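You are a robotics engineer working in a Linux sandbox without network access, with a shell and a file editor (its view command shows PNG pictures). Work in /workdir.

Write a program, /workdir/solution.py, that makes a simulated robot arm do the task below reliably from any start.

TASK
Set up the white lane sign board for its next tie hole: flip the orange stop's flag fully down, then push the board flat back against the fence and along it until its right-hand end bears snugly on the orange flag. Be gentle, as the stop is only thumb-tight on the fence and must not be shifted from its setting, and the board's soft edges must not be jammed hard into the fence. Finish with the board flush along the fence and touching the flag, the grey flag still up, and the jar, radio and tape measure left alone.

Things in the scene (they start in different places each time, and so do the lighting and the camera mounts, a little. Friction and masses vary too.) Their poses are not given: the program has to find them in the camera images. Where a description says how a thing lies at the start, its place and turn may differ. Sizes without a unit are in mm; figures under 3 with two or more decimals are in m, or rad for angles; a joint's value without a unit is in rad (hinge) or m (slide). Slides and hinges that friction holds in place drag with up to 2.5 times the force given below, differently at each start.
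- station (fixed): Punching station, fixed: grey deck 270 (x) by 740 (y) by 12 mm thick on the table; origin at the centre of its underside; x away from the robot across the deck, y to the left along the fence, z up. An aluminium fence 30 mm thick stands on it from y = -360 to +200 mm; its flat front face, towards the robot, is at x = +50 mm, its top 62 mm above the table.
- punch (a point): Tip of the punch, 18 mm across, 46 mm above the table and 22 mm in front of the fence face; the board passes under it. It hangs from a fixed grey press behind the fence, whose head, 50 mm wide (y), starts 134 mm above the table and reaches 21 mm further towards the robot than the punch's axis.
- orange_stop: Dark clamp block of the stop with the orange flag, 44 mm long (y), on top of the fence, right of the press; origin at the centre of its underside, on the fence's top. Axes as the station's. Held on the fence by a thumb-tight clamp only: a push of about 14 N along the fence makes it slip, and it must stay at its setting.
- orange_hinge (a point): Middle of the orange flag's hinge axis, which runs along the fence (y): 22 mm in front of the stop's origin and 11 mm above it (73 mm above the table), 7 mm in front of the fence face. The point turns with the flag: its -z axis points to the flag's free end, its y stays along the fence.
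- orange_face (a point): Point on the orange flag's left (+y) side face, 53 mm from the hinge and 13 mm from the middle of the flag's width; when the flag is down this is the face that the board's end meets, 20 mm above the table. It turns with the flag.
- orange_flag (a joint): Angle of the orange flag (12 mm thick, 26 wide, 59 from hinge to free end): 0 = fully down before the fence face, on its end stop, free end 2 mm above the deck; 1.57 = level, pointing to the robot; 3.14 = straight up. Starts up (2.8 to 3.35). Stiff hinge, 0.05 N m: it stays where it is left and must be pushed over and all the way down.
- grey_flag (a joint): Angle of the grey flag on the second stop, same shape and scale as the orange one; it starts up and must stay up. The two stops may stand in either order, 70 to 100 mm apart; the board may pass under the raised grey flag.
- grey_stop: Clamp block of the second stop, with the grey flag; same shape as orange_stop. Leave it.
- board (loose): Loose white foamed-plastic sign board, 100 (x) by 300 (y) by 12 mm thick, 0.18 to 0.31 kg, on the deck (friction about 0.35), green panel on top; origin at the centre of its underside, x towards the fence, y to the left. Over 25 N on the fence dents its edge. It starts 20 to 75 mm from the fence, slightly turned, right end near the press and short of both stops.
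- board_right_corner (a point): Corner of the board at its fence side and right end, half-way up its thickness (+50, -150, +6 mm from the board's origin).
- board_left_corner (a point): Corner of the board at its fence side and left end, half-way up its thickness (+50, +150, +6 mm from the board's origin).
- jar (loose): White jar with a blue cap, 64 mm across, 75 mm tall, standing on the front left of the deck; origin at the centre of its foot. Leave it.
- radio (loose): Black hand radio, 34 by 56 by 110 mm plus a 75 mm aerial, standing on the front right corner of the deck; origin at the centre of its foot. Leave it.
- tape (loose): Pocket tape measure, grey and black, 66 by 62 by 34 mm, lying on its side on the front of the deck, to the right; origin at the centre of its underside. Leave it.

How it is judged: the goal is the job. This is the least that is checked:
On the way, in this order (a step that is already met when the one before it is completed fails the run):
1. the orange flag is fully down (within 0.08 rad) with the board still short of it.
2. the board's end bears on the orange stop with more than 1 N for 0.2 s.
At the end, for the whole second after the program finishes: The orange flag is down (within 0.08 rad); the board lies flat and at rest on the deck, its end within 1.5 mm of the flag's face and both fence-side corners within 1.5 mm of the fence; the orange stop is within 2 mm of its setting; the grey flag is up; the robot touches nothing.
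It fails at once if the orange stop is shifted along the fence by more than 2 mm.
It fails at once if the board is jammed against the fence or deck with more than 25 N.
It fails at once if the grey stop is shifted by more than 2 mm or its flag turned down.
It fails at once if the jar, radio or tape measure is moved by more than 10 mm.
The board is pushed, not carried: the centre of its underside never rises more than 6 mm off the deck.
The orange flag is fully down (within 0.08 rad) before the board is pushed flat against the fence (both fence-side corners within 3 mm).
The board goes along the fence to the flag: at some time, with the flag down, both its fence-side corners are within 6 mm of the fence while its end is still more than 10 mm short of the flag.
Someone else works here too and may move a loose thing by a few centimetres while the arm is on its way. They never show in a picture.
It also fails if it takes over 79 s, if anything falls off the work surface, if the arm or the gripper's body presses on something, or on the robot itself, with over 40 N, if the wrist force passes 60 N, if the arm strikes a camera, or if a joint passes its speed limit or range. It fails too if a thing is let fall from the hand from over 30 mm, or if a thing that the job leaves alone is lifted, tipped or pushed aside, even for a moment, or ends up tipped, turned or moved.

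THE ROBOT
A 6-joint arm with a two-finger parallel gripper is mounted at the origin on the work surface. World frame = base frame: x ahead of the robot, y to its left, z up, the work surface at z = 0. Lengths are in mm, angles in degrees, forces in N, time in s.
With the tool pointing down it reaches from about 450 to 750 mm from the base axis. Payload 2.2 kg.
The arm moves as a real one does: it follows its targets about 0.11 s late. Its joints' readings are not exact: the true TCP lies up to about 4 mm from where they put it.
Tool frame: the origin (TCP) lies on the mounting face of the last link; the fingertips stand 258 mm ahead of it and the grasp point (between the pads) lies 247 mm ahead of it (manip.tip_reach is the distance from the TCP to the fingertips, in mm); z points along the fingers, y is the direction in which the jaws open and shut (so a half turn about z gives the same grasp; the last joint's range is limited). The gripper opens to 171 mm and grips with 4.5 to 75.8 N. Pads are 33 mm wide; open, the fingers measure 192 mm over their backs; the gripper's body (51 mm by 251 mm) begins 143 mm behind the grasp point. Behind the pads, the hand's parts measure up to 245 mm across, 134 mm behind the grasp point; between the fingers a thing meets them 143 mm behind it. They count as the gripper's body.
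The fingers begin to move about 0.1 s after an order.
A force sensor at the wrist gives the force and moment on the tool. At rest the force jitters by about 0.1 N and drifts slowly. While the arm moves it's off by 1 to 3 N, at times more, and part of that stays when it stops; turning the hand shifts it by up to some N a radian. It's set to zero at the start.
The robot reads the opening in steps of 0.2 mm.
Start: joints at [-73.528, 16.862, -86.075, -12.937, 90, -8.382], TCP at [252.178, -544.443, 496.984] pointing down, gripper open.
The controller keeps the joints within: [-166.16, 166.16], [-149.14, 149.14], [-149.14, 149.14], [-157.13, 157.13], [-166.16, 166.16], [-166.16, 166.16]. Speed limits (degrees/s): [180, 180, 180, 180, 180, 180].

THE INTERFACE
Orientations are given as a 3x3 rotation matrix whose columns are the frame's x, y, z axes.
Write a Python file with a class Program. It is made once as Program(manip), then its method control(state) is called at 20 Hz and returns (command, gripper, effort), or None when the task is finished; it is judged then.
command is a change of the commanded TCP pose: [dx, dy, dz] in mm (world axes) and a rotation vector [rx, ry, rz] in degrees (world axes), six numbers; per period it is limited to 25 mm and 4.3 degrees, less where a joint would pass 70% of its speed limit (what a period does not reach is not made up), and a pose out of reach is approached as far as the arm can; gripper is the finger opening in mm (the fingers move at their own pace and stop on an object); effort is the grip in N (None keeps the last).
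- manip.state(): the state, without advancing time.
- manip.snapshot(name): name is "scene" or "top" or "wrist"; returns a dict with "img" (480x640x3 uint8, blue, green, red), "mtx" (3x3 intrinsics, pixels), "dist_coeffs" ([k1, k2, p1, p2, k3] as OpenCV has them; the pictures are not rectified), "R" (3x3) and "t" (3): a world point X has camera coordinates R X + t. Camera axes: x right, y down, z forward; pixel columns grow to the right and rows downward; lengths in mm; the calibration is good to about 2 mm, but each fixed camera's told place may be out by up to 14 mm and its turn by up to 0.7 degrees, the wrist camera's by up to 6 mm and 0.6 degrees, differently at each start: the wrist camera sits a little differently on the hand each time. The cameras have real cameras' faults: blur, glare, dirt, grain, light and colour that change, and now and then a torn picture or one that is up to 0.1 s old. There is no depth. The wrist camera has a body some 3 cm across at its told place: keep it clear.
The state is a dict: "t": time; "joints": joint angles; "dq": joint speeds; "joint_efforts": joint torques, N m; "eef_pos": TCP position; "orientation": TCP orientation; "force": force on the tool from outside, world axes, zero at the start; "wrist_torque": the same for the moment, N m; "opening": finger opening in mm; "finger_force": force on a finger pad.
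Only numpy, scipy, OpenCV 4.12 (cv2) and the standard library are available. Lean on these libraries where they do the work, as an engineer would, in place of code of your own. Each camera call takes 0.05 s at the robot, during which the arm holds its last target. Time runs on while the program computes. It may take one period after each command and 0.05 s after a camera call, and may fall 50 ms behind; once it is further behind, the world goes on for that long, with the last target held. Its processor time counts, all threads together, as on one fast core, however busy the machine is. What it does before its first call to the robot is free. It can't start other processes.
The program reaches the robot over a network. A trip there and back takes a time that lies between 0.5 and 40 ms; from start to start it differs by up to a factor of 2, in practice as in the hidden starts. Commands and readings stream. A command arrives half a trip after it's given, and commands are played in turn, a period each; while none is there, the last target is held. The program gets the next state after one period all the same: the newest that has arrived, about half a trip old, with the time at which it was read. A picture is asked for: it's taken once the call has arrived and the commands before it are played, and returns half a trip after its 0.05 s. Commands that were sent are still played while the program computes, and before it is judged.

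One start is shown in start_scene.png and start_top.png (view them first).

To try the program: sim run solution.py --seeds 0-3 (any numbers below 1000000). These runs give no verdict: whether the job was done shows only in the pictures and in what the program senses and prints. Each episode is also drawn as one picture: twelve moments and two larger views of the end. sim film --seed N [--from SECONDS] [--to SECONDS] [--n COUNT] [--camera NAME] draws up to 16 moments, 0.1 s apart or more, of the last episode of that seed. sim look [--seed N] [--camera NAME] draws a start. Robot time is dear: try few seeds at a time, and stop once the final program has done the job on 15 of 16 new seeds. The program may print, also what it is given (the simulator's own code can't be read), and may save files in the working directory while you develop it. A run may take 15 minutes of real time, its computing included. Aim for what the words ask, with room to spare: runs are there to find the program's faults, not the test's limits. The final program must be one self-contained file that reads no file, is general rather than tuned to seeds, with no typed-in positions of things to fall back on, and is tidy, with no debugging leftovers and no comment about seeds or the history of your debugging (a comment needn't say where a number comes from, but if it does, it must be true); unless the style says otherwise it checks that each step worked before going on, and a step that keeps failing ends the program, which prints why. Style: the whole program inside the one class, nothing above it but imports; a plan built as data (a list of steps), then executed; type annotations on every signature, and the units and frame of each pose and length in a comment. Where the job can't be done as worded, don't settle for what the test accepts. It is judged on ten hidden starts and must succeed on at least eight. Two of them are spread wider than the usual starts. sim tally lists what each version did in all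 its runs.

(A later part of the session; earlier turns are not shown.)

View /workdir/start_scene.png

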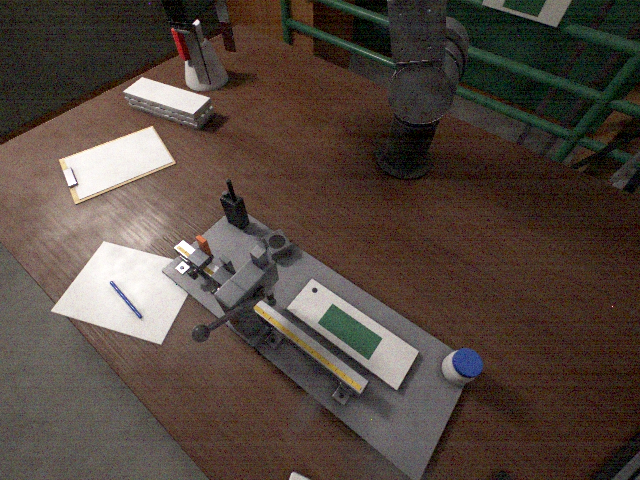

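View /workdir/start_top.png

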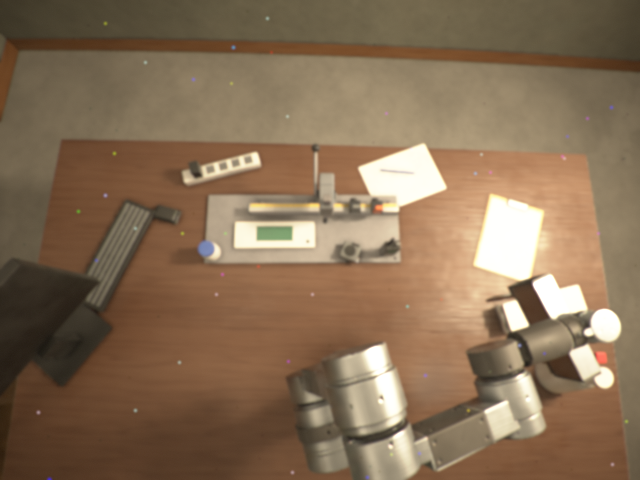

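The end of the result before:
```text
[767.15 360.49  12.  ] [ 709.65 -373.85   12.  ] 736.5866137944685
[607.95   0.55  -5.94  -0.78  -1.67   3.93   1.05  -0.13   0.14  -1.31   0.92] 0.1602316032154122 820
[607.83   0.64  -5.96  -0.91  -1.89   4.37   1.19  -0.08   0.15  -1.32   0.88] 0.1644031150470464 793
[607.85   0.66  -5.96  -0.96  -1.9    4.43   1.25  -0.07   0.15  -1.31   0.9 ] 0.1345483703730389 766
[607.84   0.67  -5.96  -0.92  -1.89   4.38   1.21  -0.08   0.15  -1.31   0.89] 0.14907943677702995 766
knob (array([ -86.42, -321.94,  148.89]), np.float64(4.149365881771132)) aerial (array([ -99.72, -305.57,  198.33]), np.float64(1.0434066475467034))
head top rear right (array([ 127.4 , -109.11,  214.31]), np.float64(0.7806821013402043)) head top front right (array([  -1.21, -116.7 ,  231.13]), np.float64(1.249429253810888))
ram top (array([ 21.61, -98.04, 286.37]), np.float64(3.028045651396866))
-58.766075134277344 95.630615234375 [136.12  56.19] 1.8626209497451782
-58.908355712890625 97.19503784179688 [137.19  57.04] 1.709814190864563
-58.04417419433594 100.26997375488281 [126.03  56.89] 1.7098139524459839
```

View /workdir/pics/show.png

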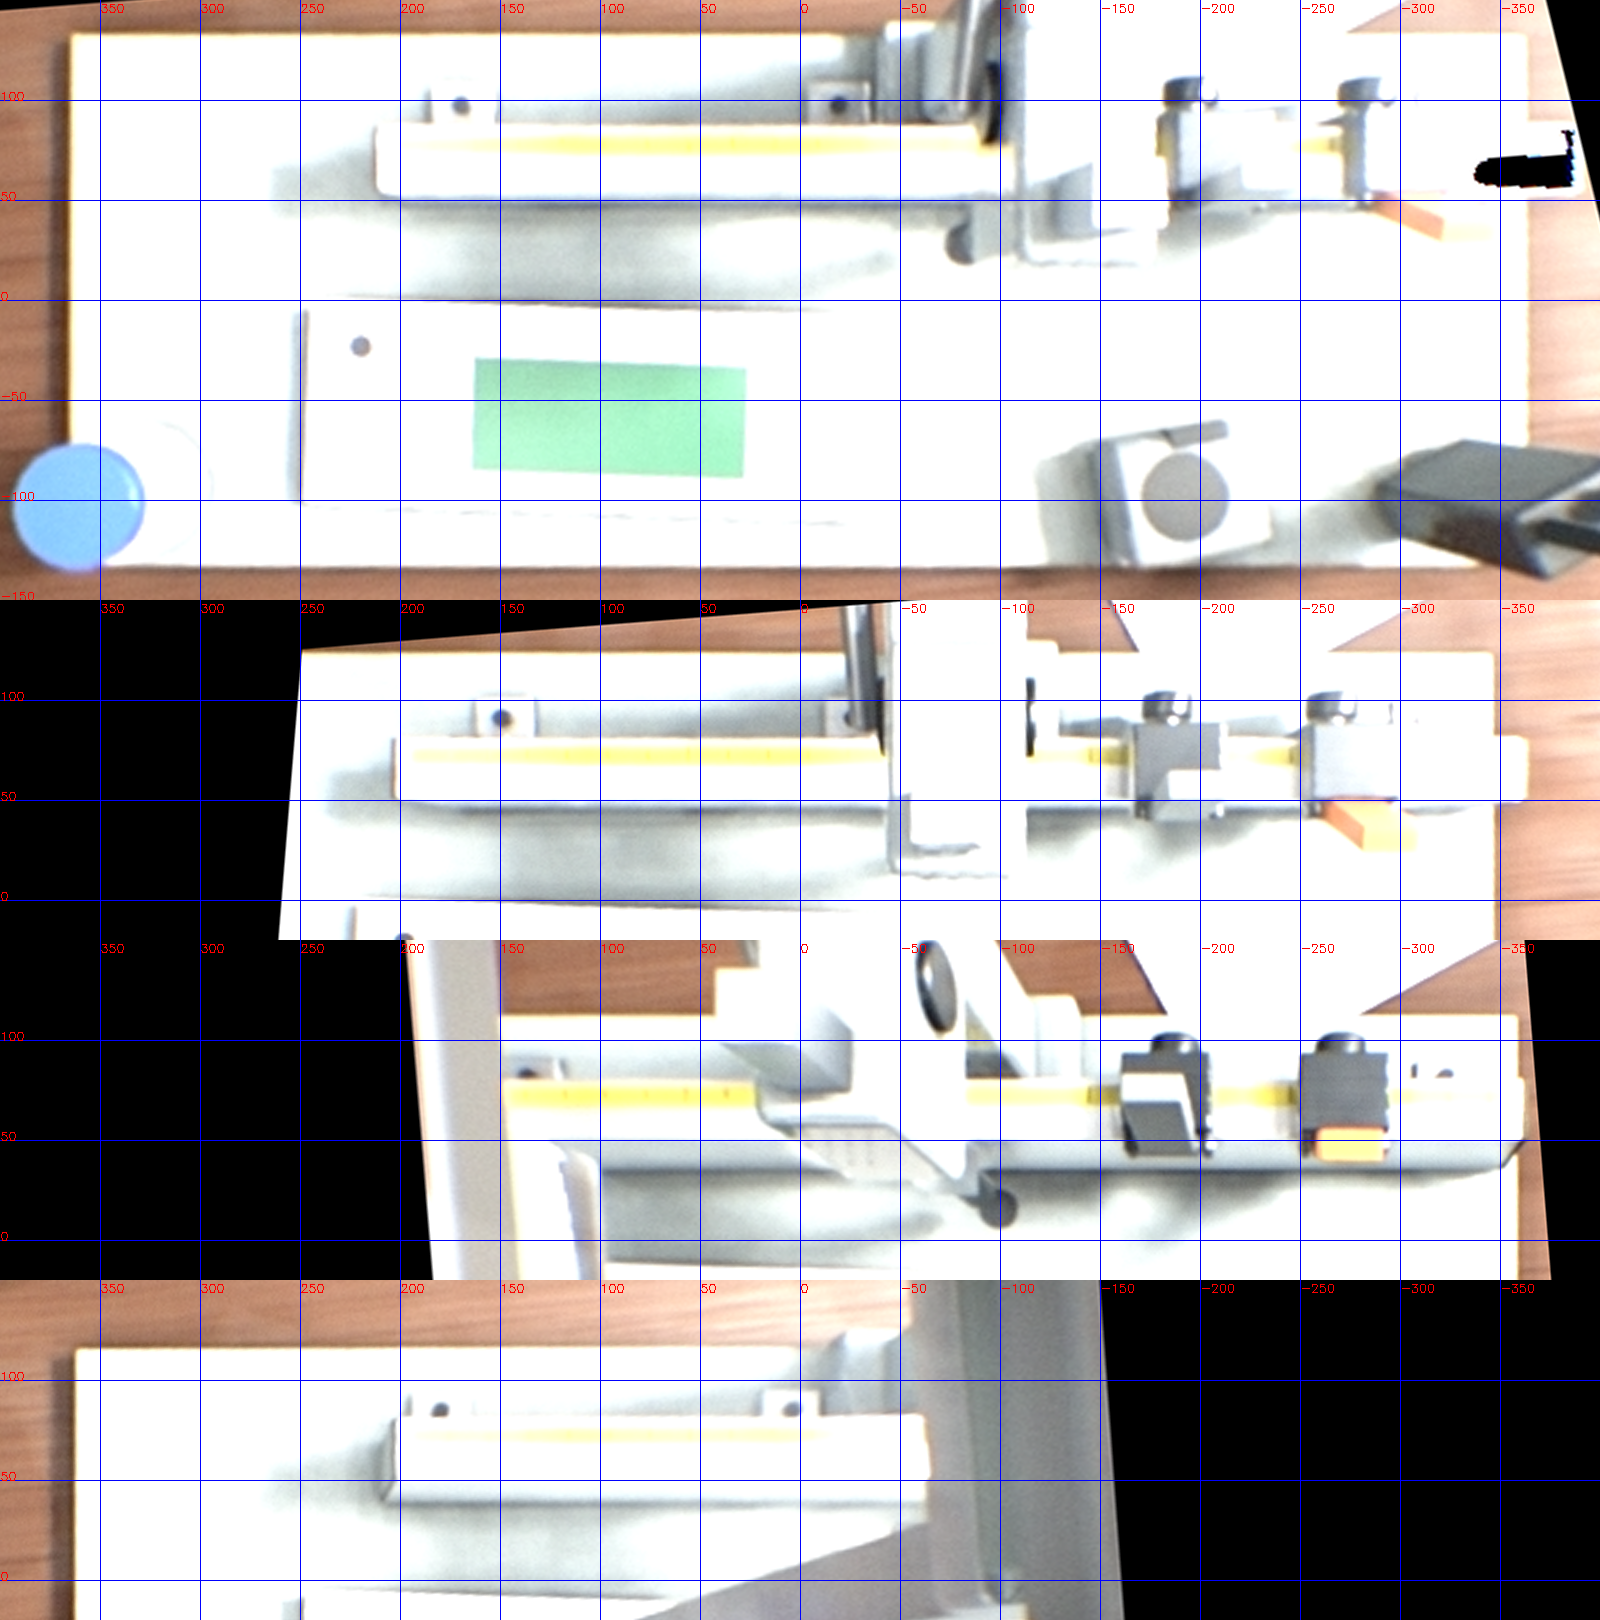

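```bash
cd /workdir; cat > solution.py <<'E'
import itertools
from typing import Any, Callable, Generator, NamedTuple, Optional, Sequence

import cv2
import numpy as np
from scipy.ndimage import gaussian_filter1d, map_coordinates
from scipy.optimize import least_squares
from scipy.spatial.transform import Rotation


class Program:
    """Flip the orange flag down, push the board to the fence, then slide it to the flag.

    All the work is done with the tip of the shut fingers. Pictures give the places to a few
    mm; every contact is then made slowly and ended by the wrist force.

    Units are mm, degrees, N and s. Unless a comment says otherwise, positions are in the
    station frame: x towards the fence, y to the left along it, z up from the table.
    """

    Motion = Generator[np.ndarray, None, Any]  # yields one command per period

    class StepFailed(Exception):
        """A step's check did not hold; the message says why."""

    class Step(NamedTuple):
        name: str
        action: Callable[[], Generator]
        retry_from: str  # the step to go back to when this one fails

    class View(NamedTuple):
        camera: str
        redness: np.ndarray  # rectified picture: > 0 wood and orange, 0 grey, < 0 green
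        valid: np.ndarray  # 1 where the fingers and the hand hide nothing
        mtx: np.ndarray  # intrinsics, pixels
        pose: np.ndarray  # 4x4, world to camera as told, mm

    PERIOD = 0.05  # s
    DEADLINE = 76.0  # s
    TRIES = 3
    GRIP = 30.0  # N, holds the fingers shut

    # Sizes and places, mm, station frame.
    DECK_HALF = (135.0, 370.0)
    DECK_TOP = 12.0
    FENCE_X = 50.0
    FENCE_LEFT_END = 200.0
    PRESS_CLEAR_Y = 5.0  # fingers left of this keep the hand's body off the press and its lever
    HINGE_X, HINGE_Z = 43.0, 73.0
    FLAG_THICK, FLAG_WIDTH, FLAG_LENGTH = 12.0, 26.0, 59.0
    BOARD_HALF = (50.0, 150.0)
    BOARD_TOP = 24.0
    PANEL_HALF = (28.0, 68.0)  # the green panel, centred on the board
    FINGER_HALF = (16.5, 10.5)  # the shut fingers' section, tool x and y

    # Fingertip heights above the table, mm.
    TRAVEL_Z = 215.0  # fingers above the aerial, hand above the press
    HOVER_Z = 60.0
    PUSH_Z = 16.0

    # Contact forces, N.
    TOUCH_FORCE = 3.0
    FLAG_FORCE = 7.0
    FENCE_FORCE = 7.0
    STOP_FORCE = 6.0
    BUMP_FORCE = 10.0

    CREEP_SPEED = 4.0  # mm/s
    SEARCH = 7.0  # mm, how far a contact may be from where the pictures put it

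    # The hand in the wrist picture with the fingers shut, pixels.
    HAND_OUTLINE = ((288, 250), (356, 250), (395, 405), (640, 405), (640, 480), (0, 480),
                    (0, 405), (255, 405))

    def __init__(self, manip: Any) -> None:
        self.manip = manip
        self.state = manip.state()
        self.tip_target = np.zeros(3)  # commanded fingertip, world frame, mm
        self.turn_target = Rotation.identity()  # commanded tool orientation, world frame
        self.adopt_reading()

        self.station = np.zeros(4)  # world x, y, z (mm) and yaw (degrees) of the station frame
        # Per camera: shift (mm) and turn (degrees) in its own frame, then edge bleed (pixels).
        self.camera_error = {name: np.zeros(7) for name in ("top", "scene", "wrist")}
        self.flag_y = 0.0  # middle of the orange flag, mm
        self.deck_offset = 0.0  # felt minus seen height of the deck, mm

        self.plan = [
            self.Step("survey", self.survey, "survey"),
            self.Step("flip flag", self.flip_flag, "flip flag"),
            self.Step("feel deck", self.feel_deck, "feel deck"),
            self.Step("check flag", self.check_flag, "flip flag"),
            self.Step("push to fence", self.push_to_fence, "push to fence"),
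            self.Step("slide to flag", self.slide_to_flag, "push to fence"),
            self.Step("check board", self.check_board, "push to fence"),
        ]
        self.commands = self.execute()

    def control(self, state: dict) -> Optional[tuple[np.ndarray, float, float]]:
        self.state = state
        if state["t"] > self.DEADLINE:
            print("Stopped: out of time.")
            return None
        command = next(self.commands, None)
        return None if command is None else (command, 0.0, self.GRIP)

    def execute(self) -> Motion:
        """Run the plan, going back after a failed step until that step has used its tries."""
        names = [step.name for step in self.plan]
        failures = dict.fromkeys(names, 0)
        index = 0
        while index < len(self.plan):
            step = self.plan[index]
            try:
                yield from step.action()
                index += 1
            except self.StepFailed as reason:
                failures[step.name] += 1
                print(f"Step '{step.name}' failed: {reason}.")
                if failures[step.name] == self.TRIES:
                    print(f"Stopped: '{step.name}' failed {self.TRIES} times.")
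                    yield from self.rise(self.TRAVEL_Z)
                    return
                index = names.index(step.retry_from)
        print("Done: the flag is down and the board is flush and against it.")

    def require(self, condition: bool, reason: str) -> None:
        if not condition:
            raise self.StepFailed(reason)

    # ------------------------------------------------------------------ steps

    def survey(self) -> Motion:
        """Find the station and the orange flag, and calibrate the cameras on the deck."""
        scene = self.take_view("scene")
        self.station = self.match_deck([self.take_view("top"), scene])
        yield from self.rise(self.TRAVEL_Z)
        # Views at two headings and three heights separate the wrist camera's own error from
        # the station's pose.
        yield from self.move((-90.0, 0.0, 390.0), self.hand(heading=0.0))
        views = [(yield from self.look())]
        self.station = self.match_deck(views)
        for tip in ((-60.0, 60.0, 330.0), (-70.0, -160.0, self.TRAVEL_Z)):
            yield from self.move(tip, self.hand())
            views.append((yield from self.look()))
        self.fit_deck(views + [scene])
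        self.flag_y, _ = self.find_flag(views[-1], np.arange(155.0, 198.0, 6.0))

    def flip_flag(self) -> Motion:
        """Sweep the fingertip round the hinge, from behind the flag to its end stop."""
        # At a stop far to the right, the near end of the hand swings left, off the aerial.
        # The lean keeps the finger's shank off the hinge once the flag hangs down.
        swing = np.interp(self.flag_y, (-260.0, -190.0), (50.0, 0.0))
        hand = self.hand(heading=-90.0 - swing, lean=10.0)
        behind = self.flag_contact(180.0, hand) + (22.0, 0.0, 0.0)
        ready = self.flag_contact(0.0, hand) - (self.SEARCH, 0.0, 0.0)
        arc = [self.flag_contact(angle, hand) for angle in np.linspace(180.0, 15.0, 34)]

        yield from self.rise(self.TRAVEL_Z)
        yield from self.move((*behind[:2], self.TRAVEL_Z - 35.0), hand)
        zero = yield from self.read_force()
        clear = yield from self.follow([behind], 100.0, zero)
        self.require(clear, "the finger met something behind the flag")
        clear = yield from self.follow(arc + [ready], 60.0, zero)
        if clear:
            stop = yield from self.press((1.0, 0.0, 0.0), 2 * self.SEARCH, self.FLAG_FORCE, zero)
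        yield from self.move(self.tip() - (20.0, 0.0, 0.0))
        self.require(clear, "the flag jammed on its way down")
        self.require(stop is not None, "the flag's end stop was not felt")

    def feel_deck(self) -> Motion:
        """Touch the deck in front of the flag, to set the height of the pushes."""
        upright = self.hand(heading=self.heading())
        yield from self.move((-5.0, self.flag_y, self.DECK_TOP + self.SEARCH), upright)
        zero = yield from self.read_force()
        touch = yield from self.press((0.0, 0.0, -1.0), 2 * self.SEARCH, self.TOUCH_FORCE, zero)
        self.require(touch is not None, "the deck was not felt")
        self.deck_offset = touch[2] - self.DECK_TOP

    def check_flag(self) -> Motion:
        yield from self.rise(self.TRAVEL_Z)
        yield from self.move((-90.0, self.flag_y + 70.0, self.TRAVEL_Z), self.hand())
        view = yield from self.look()
        _, angle = self.find_flag(view, np.arange(-6.0, 198.0, 3.0), self.flag_y)
        self.require(angle < 10.0, f"the flag stands at {angle:.0f} degrees")

    def push_to_fence(self) -> Motion:
        """Push the middle of the board's front edge until the board lies along the fence."""
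        def start(board: np.ndarray) -> np.ndarray:
            along = max(0.0, self.PRESS_CLEAR_Y - board[1])
            return self.on_board(board, -self.BOARD_HALF[0] - self.FINGER_HALF[1] - 12.0, along)

        board = self.find_board([self.take_view("scene"), (yield from self.look())])
        if self.tip()[1] < self.PRESS_CLEAR_Y:
            yield from self.rise(self.TRAVEL_Z)
            yield from self.move((*start(board), self.TRAVEL_Z - 40.0), self.hand())
        yield from self.hover(start, board)
        zero = yield from self.lower()

        seated_x = self.FENCE_X - 2 * self.BOARD_HALF[0] - self.FINGER_HALF[1]
        ready = (max(seated_x - self.SEARCH, self.tip()[0]), *self.tip()[1:])
        clear = yield from self.follow([ready], 40.0, zero)
        if clear:
            stop = yield from self.press((1.0, 0.0, 0.0), 2 * self.SEARCH, self.FENCE_FORCE, zero)
        yield from self.move(self.tip() - (6.0, 0.0, 0.0))
        yield from self.rise(self.HOVER_Z)
        self.require(clear, "the board stuck short of the fence")
        self.require(stop is not None, "the fence was not felt")

    def slide_to_flag(self) -> Motion:
        """Push the board's left end along the fence until the board bears on the flag."""
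        def start(board: np.ndarray) -> np.ndarray:
            gap = self.fence_gap(board)
            self.require(gap < 4.0, f"the board is {gap:.1f} mm off the fence")
            # Pushing on the robot's side of the middle steers the leading corner to the fence.
            return self.on_board(board, -22.0, self.BOARD_HALF[1] + self.FINGER_HALF[0] + 10.0)

        board = self.find_board([self.take_view("scene"), (yield from self.look())])
        yield from self.hover(start, board)
        zero = yield from self.lower()

        # Once the trailing end is beside the fence, the finger edges inwards to hold it there.
        x, y, z = self.tip()
        home_y = self.flag_y + self.FLAG_WIDTH / 2 + 2 * self.BOARD_HALF[1] + self.FINGER_HALF[0]
        ready_y = min(y, home_y + self.SEARCH)
        beside_y = np.clip(self.FENCE_LEFT_END, ready_y, y)
        clear = yield from self.follow([(x, beside_y, z), (x + 3.0, ready_y, z)], 60.0, zero)
        if clear:
            stop = yield from self.press((0.05, -1.0, 0.0), 2 * self.SEARCH, self.STOP_FORCE, zero)
            yield from self.wait(0.4)
        yield from self.move(self.tip() + (0.0, 8.0, 0.0))
        yield from self.rise(self.HOVER_Z)
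        self.require(clear, "the board stuck short of the flag")
        self.require(stop is not None, "the flag was not felt")

    def check_board(self) -> Motion:
        yield from self.rise(self.TRAVEL_Z - 40.0)
        yield from self.move((-70.0, self.flag_y + 210.0, self.TRAVEL_Z - 40.0), self.hand())
        board = self.find_board([(yield from self.look())])
        gap = self.fence_gap(board)
        short = board[1] - self.BOARD_HALF[1] - self.flag_y - self.FLAG_WIDTH / 2
        print(f"Seen at the end: {gap:.1f} mm from the fence, {short:.1f} mm from the flag.")
        self.require(gap < 2.0, f"the board is {gap:.1f} mm off the fence")
        self.require(short < 4.0, f"the board is {short:.1f} mm short of the flag")

    # ------------------------------------------------------------------ geometry

    @staticmethod
    def transform(turn: Rotation, shift: Sequence[float]) -> np.ndarray:
        """4x4 matrix that turns, then shifts (mm)."""
        matrix = np.eye(4)
        matrix[:3, :3], matrix[:3, 3] = turn.as_matrix(), shift
        return matrix

    def station_turn(self) -> Rotation:
        """Station axes in the world frame."""
        return Rotation.from_euler("z", self.station[3], degrees=True)

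    def hand(self, heading: float = -90.0, lean: float = 0.0) -> Rotation:
        """Tool orientation in the station frame: fingers down, the camera's side turned to
        `heading` from x, and the wrist leaning towards the robot by `lean` (degrees)."""
        return Rotation.from_euler("xzy", (180.0, heading, -lean), degrees=True)

    def heading(self) -> float:
        """The commanded heading (see `hand`), degrees."""
        side = (self.station_turn().inv() * self.turn_target).apply((1.0, 0.0, 0.0))
        return float(np.degrees(np.arctan2(side[1], side[0])))

    def tip(self) -> np.ndarray:
        """The commanded fingertip, station frame, mm."""
        return self.station_turn().inv().apply(self.tip_target - self.station[:3])

    def flag_axes(self, angle: float) -> tuple[np.ndarray, np.ndarray]:
        """Unit vectors along the flag and out of the face that is pushed, at `angle` degrees."""
        sin, cos = np.sin(np.radians(angle)), np.cos(np.radians(angle))
        return np.array([-sin, 0.0, -cos]), np.array([-cos, 0.0, sin])

    def flag_contact(self, angle: float, hand: Rotation) -> np.ndarray:
        """Fingertip position (mm) whose leading corner lies on the flag at `angle` degrees."""
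        along, outward = self.flag_axes(angle)
        half_x, half_y = self.FINGER_HALF
        corners = hand.apply(list(itertools.product((-half_x, half_x), (-half_y, half_y), (0,))))
        lead = -corners @ outward
        centring = np.average(corners[:, 1], weights=np.exp(lead / 5.0))
        radius = np.interp(angle, (90.0, 130.0), (42.0, 37.0))
        hinge = np.array([self.HINGE_X, self.flag_y - centring, self.HINGE_Z])
        return hinge + radius * along + (self.FLAG_THICK / 2 + lead.max()) * outward

    @staticmethod
    def on_board(board: np.ndarray, x: Any, y: Any) -> np.ndarray:
        """Station x, y of board-frame points (mm); `board` is x, y (mm) and yaw (degrees)."""
        sin, cos = np.sin(np.radians(board[2])), np.cos(np.radians(board[2]))
        return np.stack([board[0] + cos * x - sin * y, board[1] + sin * x + cos * y], axis=-1)

    def fence_gap(self, board: np.ndarray) -> float:
        """The larger of the gaps between the board's two back corners and the fence, mm."""
        half_x, half_y = self.BOARD_HALF
        corners = self.on_board(board, half_x, np.array([-half_y, half_y]))
        return float(self.FENCE_X - corners[:, 0].min())

    # ------------------------------------------------------------------ motion

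    def adopt_reading(self) -> None:
        """Take the pose that the arm reports as the commanded one (at rest, touching nothing)."""
        self.turn_target = Rotation.from_matrix(self.state["orientation"])
        reach = self.turn_target.apply((0.0, 0.0, self.manip.tip_reach))
        self.tip_target = self.state["eef_pos"] + reach

    def command(self, tip: np.ndarray, turn: Rotation) -> np.ndarray:
        """The TCP change that brings the fingertip to `tip` (station frame, mm) and the tool
        to `turn` (world frame)."""
        reach = (0.0, 0.0, self.manip.tip_reach)
        tip = self.station_turn().apply(tip) + self.station[:3]
        shift = (tip - turn.apply(reach)) - (self.tip_target - self.turn_target.apply(reach))
        twist = (turn * self.turn_target.inv()).as_rotvec(degrees=True)
        self.tip_target, self.turn_target = tip, turn
        return np.concatenate([shift, twist])

    def ease(self, duration: float) -> np.ndarray:
        """Share of the way done after each period of a smooth move of `duration` s."""
        periods = int(np.ceil(max(duration, 0.3) / self.PERIOD))
        speeds = np.minimum(1.0, 1.5 * np.sin(np.pi * (np.arange(periods) + 0.5) / periods))
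        return np.cumsum(speeds) / speeds.sum()

    def wait(self, duration: float) -> Motion:
        for _ in range(round(duration / self.PERIOD)):
            yield np.zeros(6)

    def move(self, tip: Sequence[float], hand: Optional[Rotation] = None) -> Motion:
        """Straight move in free space to a fingertip position (mm) and tool orientation."""
        start, first = self.tip(), self.turn_target
        last = first if hand is None else self.station_turn() * hand
        way, twist = np.asarray(tip) - start, (last * first.inv()).as_rotvec(degrees=True)
        length = np.linalg.norm(way)
        duration = max(length / 300.0, np.sqrt(length / 300.0), np.linalg.norm(twist) / 60.0)
        for share in self.ease(duration):
            turn = Rotation.from_rotvec(share * twist, degrees=True) * first
            yield self.command(start + share * way, turn)

    def rise(self, height: float) -> Motion:
        """Lift the fingertip straight up to at least `height` mm."""
        if self.tip()[2] < height - 5.0:
            yield from self.move((*self.tip()[:2], height))

    def force(self) -> np.ndarray:
        """The wrist force in the station frame, N."""
        return self.station_turn().inv().apply(self.state["force"])

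    def read_force(self) -> Motion:
        """Let the arm settle and return the mean wrist force, N."""
        yield from self.wait(0.2)
        samples = []
        for _ in range(3):
            yield np.zeros(6)
            samples.append(self.force())
        return np.mean(samples, axis=0)

    def follow(self, points: Sequence, speed: float, zero: np.ndarray) -> Motion:
        """Move the fingertip through `points` (mm) at a mean `speed` (mm/s). Back off and
        return False if the force departs from `zero` by more than a light bump."""
        path = np.vstack([self.tip(), points])
        distance = np.r_[0.0, np.cumsum(np.linalg.norm(np.diff(path, axis=0), axis=1))]
        visited = [path[0]]
        for share in self.ease(distance[-1] / speed):
            if np.linalg.norm(self.force() - zero) > self.BUMP_FORCE:
                yield self.command(visited[max(0, len(visited) - 7)], self.turn_target)
                return False
            visited.append([np.interp(share * distance[-1], distance, axis) for axis in path.T])
            yield self.command(visited[-1], self.turn_target)
        return True

    def press(self, direction: Sequence[float], reach: float, force: float,
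              zero: np.ndarray) -> Motion:
        """Creep along `direction` until the finger bears `force` N more than `zero`.
        Return the fingertip position (mm) there, or None if nothing is met within `reach` mm."""
        direction = np.asarray(direction) / np.linalg.norm(direction)
        start, travel = self.tip(), 0.0
        while travel < reach:
            missing = force + (self.force() - zero) @ direction
            if missing <= 0.0:
                settled = yield from self.read_force()
                if (zero - settled) @ direction > 0.7 * force:
                    return self.tip()
                continue
            travel += self.CREEP_SPEED * self.PERIOD * np.clip(missing / 4.0, 0.2, 1.0)
            yield self.command(start + travel * direction, self.turn_target)
        return None

    def hover(self, start: Callable[[np.ndarray], np.ndarray], board: np.ndarray) -> Motion:
        """Hover over the point (x, y in mm) that `start` picks beside the board. The board may
        be moved meanwhile, so look again on arrival and follow it."""
        for _ in range(self.TRIES):
            yield from self.move((*start(board), self.HOVER_Z), self.hand())
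            board = self.find_board([(yield from self.look()), self.take_view("scene")])
            if np.linalg.norm(start(board) - self.tip()[:2]) < 3.0:
                return
        raise self.StepFailed("the board does not stay in one place")

    def lower(self) -> Motion:
        """Bring the fingertip down beside the board; return the force with nothing touched."""
        zero = self.force()
        x, y, _ = self.tip()
        yield from self.move((x, y, self.BOARD_TOP + self.deck_offset + 4.0))
        clear = yield from self.follow([(x, y, self.PUSH_Z + self.deck_offset)], 15.0, zero)
        if not clear:
            yield from self.rise(self.HOVER_Z)
        self.require(clear, "the finger met something beside the board")
        return (yield from self.read_force())

    # ------------------------------------------------------------------ vision

    def look(self) -> Motion:
        """Let the arm come to rest and return a wrist view."""
        yield from self.wait(0.35)
        self.adopt_reading()
        return self.take_view("wrist")

    def take_view(self, camera: str) -> View:
        """The median of three pictures, which removes a torn one and some grain."""
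        shots = [self.manip.snapshot(camera) for _ in range(3)]
        first, second, third = (shot["img"] for shot in shots)
        image = cv2.max(cv2.min(first, second), cv2.min(cv2.max(first, second), third))
        shot = shots[-1]
        blue, green, red = cv2.split(cv2.GaussianBlur(image.astype(np.float32), (0, 0), 0.8))
        valid = np.ones(red.shape, np.float32)
        if camera == "wrist":
            cv2.fillPoly(valid, [np.int32(self.HAND_OUTLINE)], 0.0)
        layers = cv2.merge([(red - green) / (red + green + blue + 30.0), valid])
        redness, valid = cv2.split(cv2.undistort(layers, shot["mtx"], shot["dist_coeffs"]))
        pose = self.transform(Rotation.from_matrix(shot["R"]), shot["t"])
        return self.View(camera, redness, valid, shot["mtx"], pose)

    def projection(self, view: View, station: np.ndarray,
                   error: Optional[np.ndarray] = None) -> np.ndarray:
        """3x4 matrix from the frame `station` (mm) to the view's pixels."""
        error = self.camera_error[view.camera] if error is None else error
        correction = self.transform(Rotation.from_rotvec(error[3:6], degrees=True), error[:3])
        to_world = self.transform(Rotation.from_euler("z", station[3], degrees=True), station[:3])
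        return view.mtx @ (correction @ view.pose @ to_world)[:3]

    @staticmethod
    def project(projection: np.ndarray, points: np.ndarray) -> np.ndarray:
        return cv2.perspectiveTransform(np.float64(points)[None], projection)[0]

    def match_rectangle(self, views: Sequence[View], frame: np.ndarray, height: float,
                        area: Sequence[float], half: Sequence[float], cell: float,
                        yaws: np.ndarray) -> tuple[np.ndarray, float]:
        """Find a rectangle that is less red than its surround, on the plane z = `height`.
        `area` is x0, x1, y0, y1 in `frame`; `half` its half sizes and `cell` the grid step (mm).
        Return x, y (mm) and yaw (degrees) in that frame, and the contrast per view."""
        x0, x1, y0, y1 = area
        size = (int((x1 - x0) / cell), int((y1 - y0) / cell))
        grid = np.array([[cell, 0, x0], [0, cell, y0], [0, 0, height], [0, 0, 1]])
        plane = np.zeros(size[::-1], np.float32)
        for view in views:
            layers = cv2.warpPerspective(cv2.merge([view.redness, view.valid]),
                                         self.projection(view, frame) @ grid, size,
                                         flags=cv2.INTER_LINEAR | cv2.WARP_INVERSE_MAP)
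            seen = layers[..., 1] > 0.99
            if seen.any():
                plane += seen * self.contrast(layers[..., 0], seen, height)
        rim = 6 * cell
        radius = int((np.hypot(*half) + rim) / cell)
        x, y = np.meshgrid(*2 * [cell * np.arange(-radius, radius + 1)])
        best = (np.zeros(3), -np.inf)
        for yaw in yaws:
            outside = (np.abs(self.on_board(np.array([0.0, 0.0, -yaw]), x, y)) - half).max(axis=-1)
            inner, outer = outside < 0, (outside >= 0) & (outside < rim)
            kernel = np.float32(outer / outer.sum() - inner / inner.sum())
            score = cv2.filter2D(plane, -1, kernel, borderType=cv2.BORDER_CONSTANT)
            _, peak, _, (column, row) = cv2.minMaxLoc(score)
            if peak > best[1]:
                best = (np.array([x0 + cell * column, y0 + cell * row, yaw]), peak)
        return best[0], best[1] / len(views)

    def contrast(self, redness: np.ndarray, seen: np.ndarray, height: float) -> np.ndarray:
        """Redness about its median, clipped so that bright colours do not outweigh shapes."""
        level = np.median(redness[seen])
        if height == self.BOARD_TOP:
            return np.clip(redness - min(level, np.percentile(redness[seen], 30)), -0.08, 0.0)
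        return np.clip(redness - level, -0.06, 0.02)

    def match_deck(self, views: Sequence[View]) -> np.ndarray:
        """Rough station pose from the grey deck on the brown table."""
        workspace = (200.0, 950.0, -650.0, 650.0)  # world frame, mm
        (x, y, yaw), contrast = self.match_rectangle(
            views, np.zeros(4), self.DECK_TOP, workspace, self.DECK_HALF, 6.0,
            np.arange(-36.0, 37.0, 2.0))
        self.require(contrast > 0.015, "the deck is not to be seen")
        return np.array([x, y, 0.0, yaw])

    @staticmethod
    def outline(half: Sequence[float], spacing: float) -> tuple[np.ndarray, np.ndarray]:
        """Points (x, y in mm) round a centred rectangle, and their outward normals."""
        points, normals = [], []
        for axis, sign in itertools.product((0, 1), (-1.0, 1.0)):
            extent = half[1 - axis] - 1.5 * spacing
            across, along = np.eye(2)[axis] * sign, np.eye(2)[1 - axis]
            for offset in np.linspace(-extent, extent, int(2 * extent / spacing)):
                points.append(half[axis] * across + offset * along)
                normals.append(across)
        return np.array(points), np.array(normals)

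    def find_edges(self, view: View, points: np.ndarray, outward: np.ndarray,
                   reach: float) -> tuple[np.ndarray, np.ndarray, np.ndarray]:
        """Search up to `reach` mm across an outline for the steepest rise of redness.
        Return which points gave an edge, the edge pixels and the picture normals."""
        projection = self.projection(view, self.station)
        outward = np.c_[outward, np.zeros(len(outward))]
        pixels = self.project(projection, points)
        across = self.project(projection, points + outward) - pixels
        along = self.project(projection, points + np.cross(outward, (0, 0, 1))) - pixels
        normals = along[:, ::-1] * (1, -1) / np.linalg.norm(along, axis=1, keepdims=True)
        scale = np.sum(normals * across, axis=1)  # pixels per mm
        normals *= np.sign(scale)[:, None]
        span = reach * np.median(np.abs(scale)) + 2.0
        samples = pixels[:, None] + np.arange(-span, span, 0.25)[:, None] * normals[:, None]
        where = (samples[..., 1], samples[..., 0])
        profile = map_coordinates(view.redness, where, order=1)
        slope = gaussian_filter1d(profile, 3.0, axis=1, order=1, mode="nearest")
        seen = map_coordinates(view.valid, where, order=1).min(axis=1) > 0.99
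        found = seen & (slope.max(axis=1) > 0.0015)
        edges = samples[np.arange(len(points)), slope.argmax(axis=1)]
        return found, edges[found], normals[found]

    def fit_deck(self, views: Sequence[View]) -> None:
        """Fit the station pose and the wrist and scene cameras' errors to the deck's edges."""
        flat, outward = self.outline(self.DECK_HALF, 10.0)
        spread = np.r_[2.0, 3 * [3.0], 3 * [0.6], 1.0, 3 * [8.0], 3 * [0.4], 1.0]

        def residuals(values: np.ndarray, edges: list) -> np.ndarray:
            errors = {"wrist": values[4:11], "scene": values[11:]}
            misses = [0.7 * np.r_[values[2], values[4:]] / spread]
            for view, points, pixels, normals in edges:
                error = errors[view.camera]
                model = self.project(self.projection(view, values[:4], error), points)
                misses.append(np.sum((model - pixels) * normals, axis=1) + error[6])
            return np.concatenate(misses)

        values = np.r_[self.station, self.camera_error["wrist"], self.camera_error["scene"]]
        for reach, tolerance in ((28.0, 3.0), (10.0, 1.0), (3.0, 0.5)):
            edges = []
            for view in views:
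                # Where a camera sees the deck's side, the outline is that side's lower edge.
                camera = np.linalg.inv(view.pose)[:3, 3] - self.station[:3]
                camera = self.station_turn().inv().apply(camera)[:2]
                beyond = np.sum((camera - flat) * outward, axis=1) > 0
                points = np.c_[flat, np.where(beyond, 0.0, self.DECK_TOP)]
                found, pixels, normals = self.find_edges(view, points, outward, reach)
                self.require(found.sum() > 30, f"the {view.camera} camera sees too little deck")
                edges.append((view, points[found], pixels, normals))
            fit = least_squares(residuals, values, loss="cauchy", f_scale=tolerance,
                                args=(edges,), ftol=1e-4, x_scale="jac", max_nfev=25)
            values = fit.x
            self.station = values[:4]
            self.camera_error.update(wrist=values[4:11], scene=values[11:])
        self.require(np.median(np.abs(fit.fun)) < 0.8, "the deck's edges do not fit its shape")

    def find_board(self, views: Sequence[View]) -> np.ndarray:
        """The board's x, y (mm) and yaw (degrees), from its green panel."""
        board, contrast = self.match_rectangle(
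            views, self.station, self.BOARD_TOP, (-150.0, 50.0, -260.0, 300.0), self.PANEL_HALF,
            2.5, np.arange(-28.0, 29.0, 4.0))
        self.require(contrast > 0.008, "the board is not to be seen")
        flat, outward = self.outline(self.PANEL_HALF, 3.0)
        projections = [self.projection(view, self.station) for view in views]

        def panel(pose: np.ndarray) -> np.ndarray:
            return np.c_[self.on_board(pose, *flat.T), np.full(len(flat), self.BOARD_TOP)]

        def residuals(values: np.ndarray, edges: list) -> np.ndarray:
            points, bleeds = panel(values), values[3:]
            misses = [bleeds]
            for projection, bleed, (found, pixels, normals) in zip(projections, bleeds, edges):
                model = self.project(projection, points)[found]
                misses.append(np.sum((model - pixels) * normals, axis=1) + bleed)
            return np.concatenate(misses)

        values = np.r_[board, np.zeros(len(views))]
        for reach, tolerance in ((8.0, 1.5), (2.0, 0.5)):
            normals = self.on_board(np.array([0.0, 0.0, values[2]]), *outward.T)
            edges = [self.find_edges(view, panel(values), normals, reach) for view in views]
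            self.require(sum(found.sum() for found, _, _ in edges) > 40,
                         "too little of the board's panel is to be seen")
            values = least_squares(residuals, values, loss="cauchy", f_scale=tolerance,
                                   args=(edges,), ftol=1e-4, max_nfev=25).x
        return values[:3]

    def find_flag(self, view: View, angles: np.ndarray,
                  near_y: Optional[float] = None) -> tuple[float, float]:
        """The y (mm) and angle (degrees) at which the flag's outline best covers the orange."""
        projection = self.projection(view, self.station)

        def silhouette(points: np.ndarray, corner: np.ndarray, shape: tuple) -> np.ndarray:
            hull = cv2.convexHull(np.int32(16 * (self.project(projection, points) - corner)))
            return cv2.fillConvexPoly(np.zeros(shape, np.uint8), hull, 1, shift=4)

        # Wood is reddish too, so only what is seen against the deck counts.
        deck = np.array(list(itertools.product((-30, 125), (-362, -120), (self.DECK_TOP,))))
        region = (silhouette(deck, np.zeros(2), view.valid.shape) > 0) & (view.valid > 0.99)
        orange = (view.redness - np.median(view.redness[region])) * region
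        _, peak, _, spot = cv2.minMaxLoc(cv2.blur(orange, (5, 5)))
        self.require(peak > 0.04, "the orange flag is not to be seen")
        corner = np.subtract(spot, 80)
        patch = cv2.getRectSubPix(np.float32(orange), (161, 161), spot)
        patch = np.clip(patch / min(peak, 0.15), 0.0, 0.8) - 0.3

        def score(candidate: tuple[float, float]) -> float:
            y, angle = candidate
            box = itertools.product((-self.FLAG_THICK / 2, self.FLAG_LENGTH),
                                    (-self.FLAG_THICK / 2, self.FLAG_THICK / 2),
                                    (-self.FLAG_WIDTH / 2, self.FLAG_WIDTH / 2))
            axes = np.vstack([*self.flag_axes(angle), (0.0, 1.0, 0.0)])
            points = np.array(list(box)) @ axes + (self.HINGE_X, y, self.HINGE_Z)
            mask = silhouette(points, corner, patch.shape)
            return cv2.mean(patch, mask)[0] * cv2.countNonZero(mask) if mask.any() else -np.inf

        ys = np.arange(-340.0, -130.0, 4.0) if near_y is None else [near_y]
        y, angle = max(itertools.product(ys, angles), key=score)
        return max(itertools.product(y + np.arange(-3.0, 3.1, 0.5), angle + np.arange(-4.0, 4.1)),
                   key=score)
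E
cat > dev/mk.py <<'E'
src=open('solution.py').read()
src+='''

import pickle, time, functools
Base=Program
class Tap:
    def __init__(s,m): s.m=m; s.tip_reach=m.tip_reach; s.shots=[]
    def state(s): return s.m.state()
    def snapshot(s,n):
        c=s.m.snapshot(n); s.shots.append((n,c)); return c
class Program(Base):
    def __init__(s,m):
        np.set_printoptions(precision=2,suppress=True,linewidth=200)
        s.log=[]; s.ev=[]; s.views=[]
        super().__init__(Tap(m))
        s.plan=[st._replace(action=s.wrap(st)) for st in s.plan]
    def say(s,*a): print('%.1f'%s.state['t'],*a); s.ev.append((s.state['t'],a))
    def wrap(s,st):
        def f():
            s.say('STEP',st.name); yield from st.action()
        return f
    def control(s,st):
        try: r=super().control(st)
        except Exception:
            import traceback; print(traceback.format_exc()); r=None
        tip=s.station_turn().inv().apply(st['eef_pos']+st['orientation'][:,2]*s.manip.tip_reach-s.station[:3])
        s.log.append(np.r_[st['t'],s.tip(),tip,s.force(),st['joints'],st['opening']])
        if r is None:
            L=np.array(s.log); print('joints',L[:,10:16].min(0),L[:,10:16].max(0))
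            f='data/run_%d.pkl'%(time.time()*1000%1e9); print(f)
            pickle.dump(dict(log=L,ev=s.ev,shots=s.manip.shots,station=s.station,err=s.camera_error,flag_y=s.flag_y),open(f,'wb'))
        return r
    def match_rectangle(s,v,fr,h,*a):
        r=super().match_rectangle(v,fr,h,*a); s.con=round(r[1],3)
        if h<20: s.say('deck',r)
        return r
    def fit_deck(s,v):
        super().fit_deck(v); s.say('station',s.station,s.camera_error['wrist'],s.camera_error['scene'])
    def find_flag(s,*a):
        r=super().find_flag(*a); s.say('flag',np.array(r)); return r
    def find_board(s,v,*a):
        r=super().find_board(v,*a); s.say('board',r,s.con,'gap %.2f'%s.fence_gap(r)); return r
    def press(s,d,reach,force,zero):
        a=s.tip(); r=yield from super().press(d,reach,force,zero)
        s.say('press',r,'err %.1f'%(np.linalg.norm(s.tip()-a)-reach/2),'F',s.force()-zero); return r
'''
open('dev/t.py','w').write(src)
E
python3 dev/mk.py; sim run dev/t.py --seeds 0
```

```text
seed 0: stopped at 50.07 s: the program stopped with an error, or used up its computing time (50.07 s, 1.87 s of it while the program computed)
  peaks (forces smoothed over 0.04 s; joint_speed as a share of its limit): {'wrist_N': 9.81, 'joint_speed': 0.46}
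  printed:
    Traceback (most recent call last):
      File "/workdir/dev/t.py", line 651, in control
        pickle.dump(dict(log=L,ev=s.ev,shots=s.manip.shots,station=s.station,err=s.camera_error,flag_y=s.flag_y),open(f,'wb'))
        ~~~~~~~~~~~^^^^^^^^^^^^^^^^^^^^^^^^^^^^^^^^^^^^^^^^^^^^^^^^^^^^^^^^^^^^^^^^^^^^^^^^^^^^^^^^^^^^^^^^^^^^^^^^^^^^^^^^^^^
    OSError: [Errno 27] File too large
    0.0 STEP survey
    0.0 deck (array([602.,   4.,  -6.]), 0.04933922737836838)
    3.5 deck (array([602.,  28.,  -6.]), 0.04926454275846481)
    7.8 station [607.87   0.28  -0.08  -6.22] [-1.51  3.15  1.33 -0.19  0.16 -1.58  1.07] [ 1.78 -7.38 -5.44 -0.12  0.18 -0.63  0.32]
    7.8 flag [-176.  151.]
    7.8 STEP flip flag
    15.3 press [  28.08 -176.     31.  ] err 1.4 F [-9.5   1.08  3.12]
    15.6 STEP feel deck
    19.7 press [  -5.   -176.     10.96] err 1.0 F [-2.79  1.3   6.73]
    19.7 STEP check flag
    21.6 flag [-179.  -10.]
    21.6 STEP push to fence
    22.4 board [-59.    94.14  -1.82] 0.037 gap 63.80
    24.6 board [-61.04  95.89  -1.98] 0.065 gap 66.24
    25.8 board [-60.54  95.96  -1.86] 0.065 gap 65.44
    31.7 press [-60.62  98.39  14.96] err -0.1 F [-8.07 -1.3   4.61]
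    32.4 STEP slide to flag
    33.1 board [-5.14 97.08  0.05] 0.069 gap 5.28
    Step 'slide to flag' failed: the board is 5.3 mm off the fence.
    33.1 STEP push to fence
    34.0 board [-5.27 97.08  0.07] 0.068 gap 5.45
    35.0 board [-5.07 97.05  0.01] 0.071 gap 5.10
    39.6 press [-60.01  96.98  14.96] err 0.5 F [-8.16 -0.75  4.23]
    40.4 STEP slide to flag
    41.0 board [-5.21 97.21  0.09] 0.069 gap 5.43
    Step 'slide to flag' failed: the board is 5.4 mm off the fence.
    41.0 STEP push to fence
    41.8 board [-5.16 97.16  0.04] 0.069 gap 5.28
    42.9 board [-5.12 97.01 -0.01] 0.071 gap 5.14
    47.6 press [-59.83  97.23  14.96] err 0.7 F [-7.93 -0.78  4.47]
    48.3 STEP slide to flag
    48.9 board [-5.2  97.16  0.05] 0.069 gap 5.33
    Step 'slide to flag' failed: the board is 5.3 mm off the fence.
    Stopped: 'slide to flag' failed 3 times.
    joints [ -73.53  -10.95 -127.24  -70.25   89.77  -11.35] [  2.99  42.33 -73.52  14.59  93.45  99.16]
    data/run_218631749.pkl
seed 0 drawn, picture: /workdir/pics/film_3_0.png
1 run
```

View /workdir/pics/film_3_0.png

```bash
cd /workdir; ls -la data/*.pkl; rm data/run_*; sim film --seed 0 --from 7 --to 22 --n 12 --camera wrist
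```

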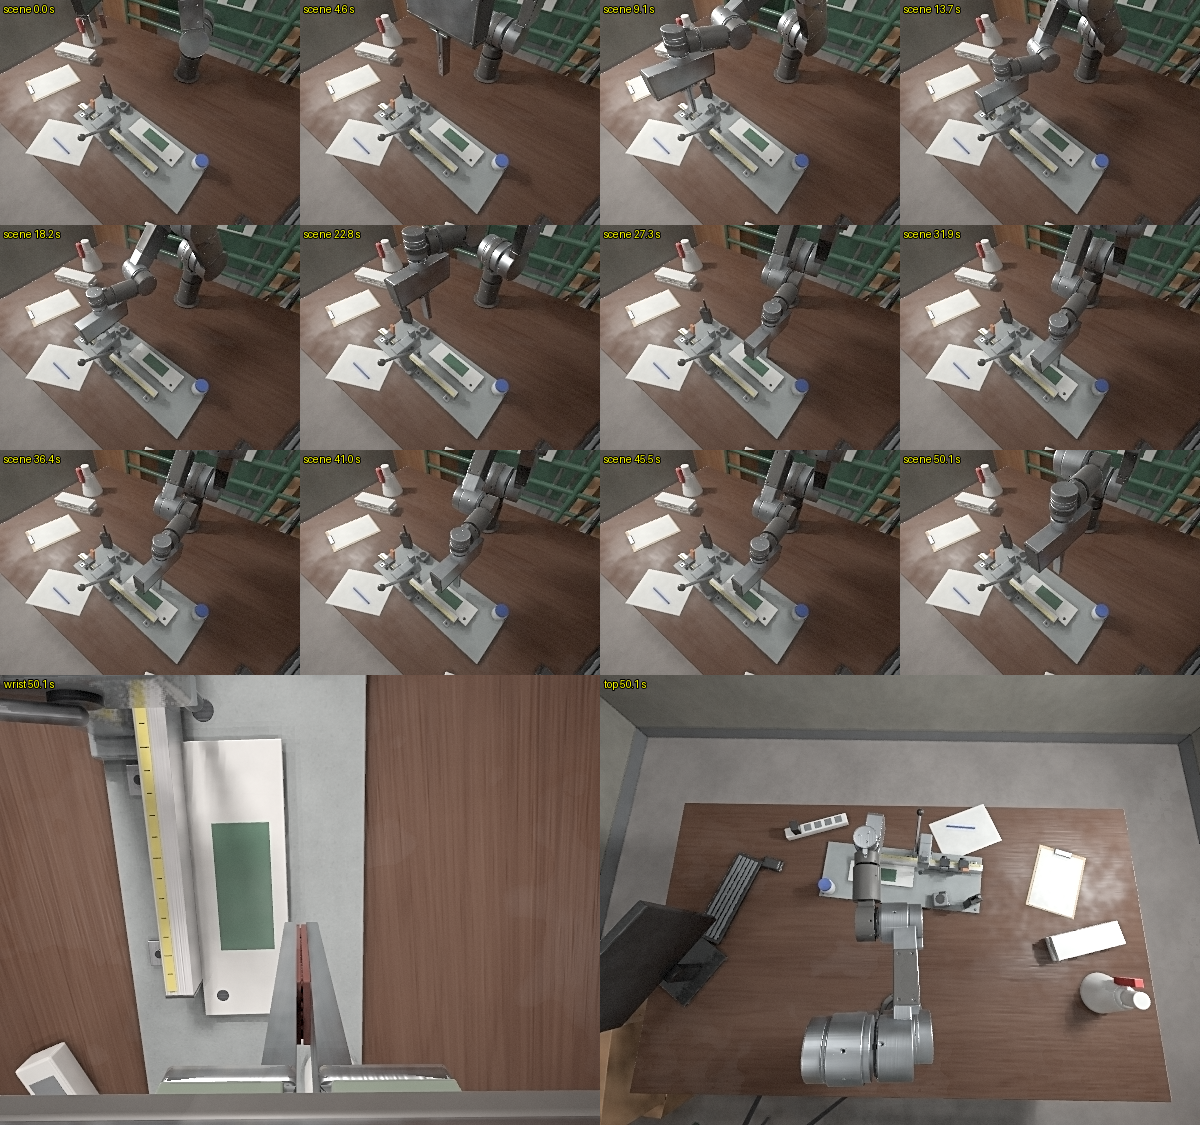

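```text
-rw-r--r-- 1 agent agent  2766826 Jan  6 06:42 data/p0_217747949.pkl
-rw-r--r-- 1 agent agent 12224737 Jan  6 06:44 data/p1_217861153.pkl
-rw-r--r-- 1 agent agent 67108864 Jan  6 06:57 data/run_218631749.pkl
picture: /workdir/pics/part_0_0.png
```

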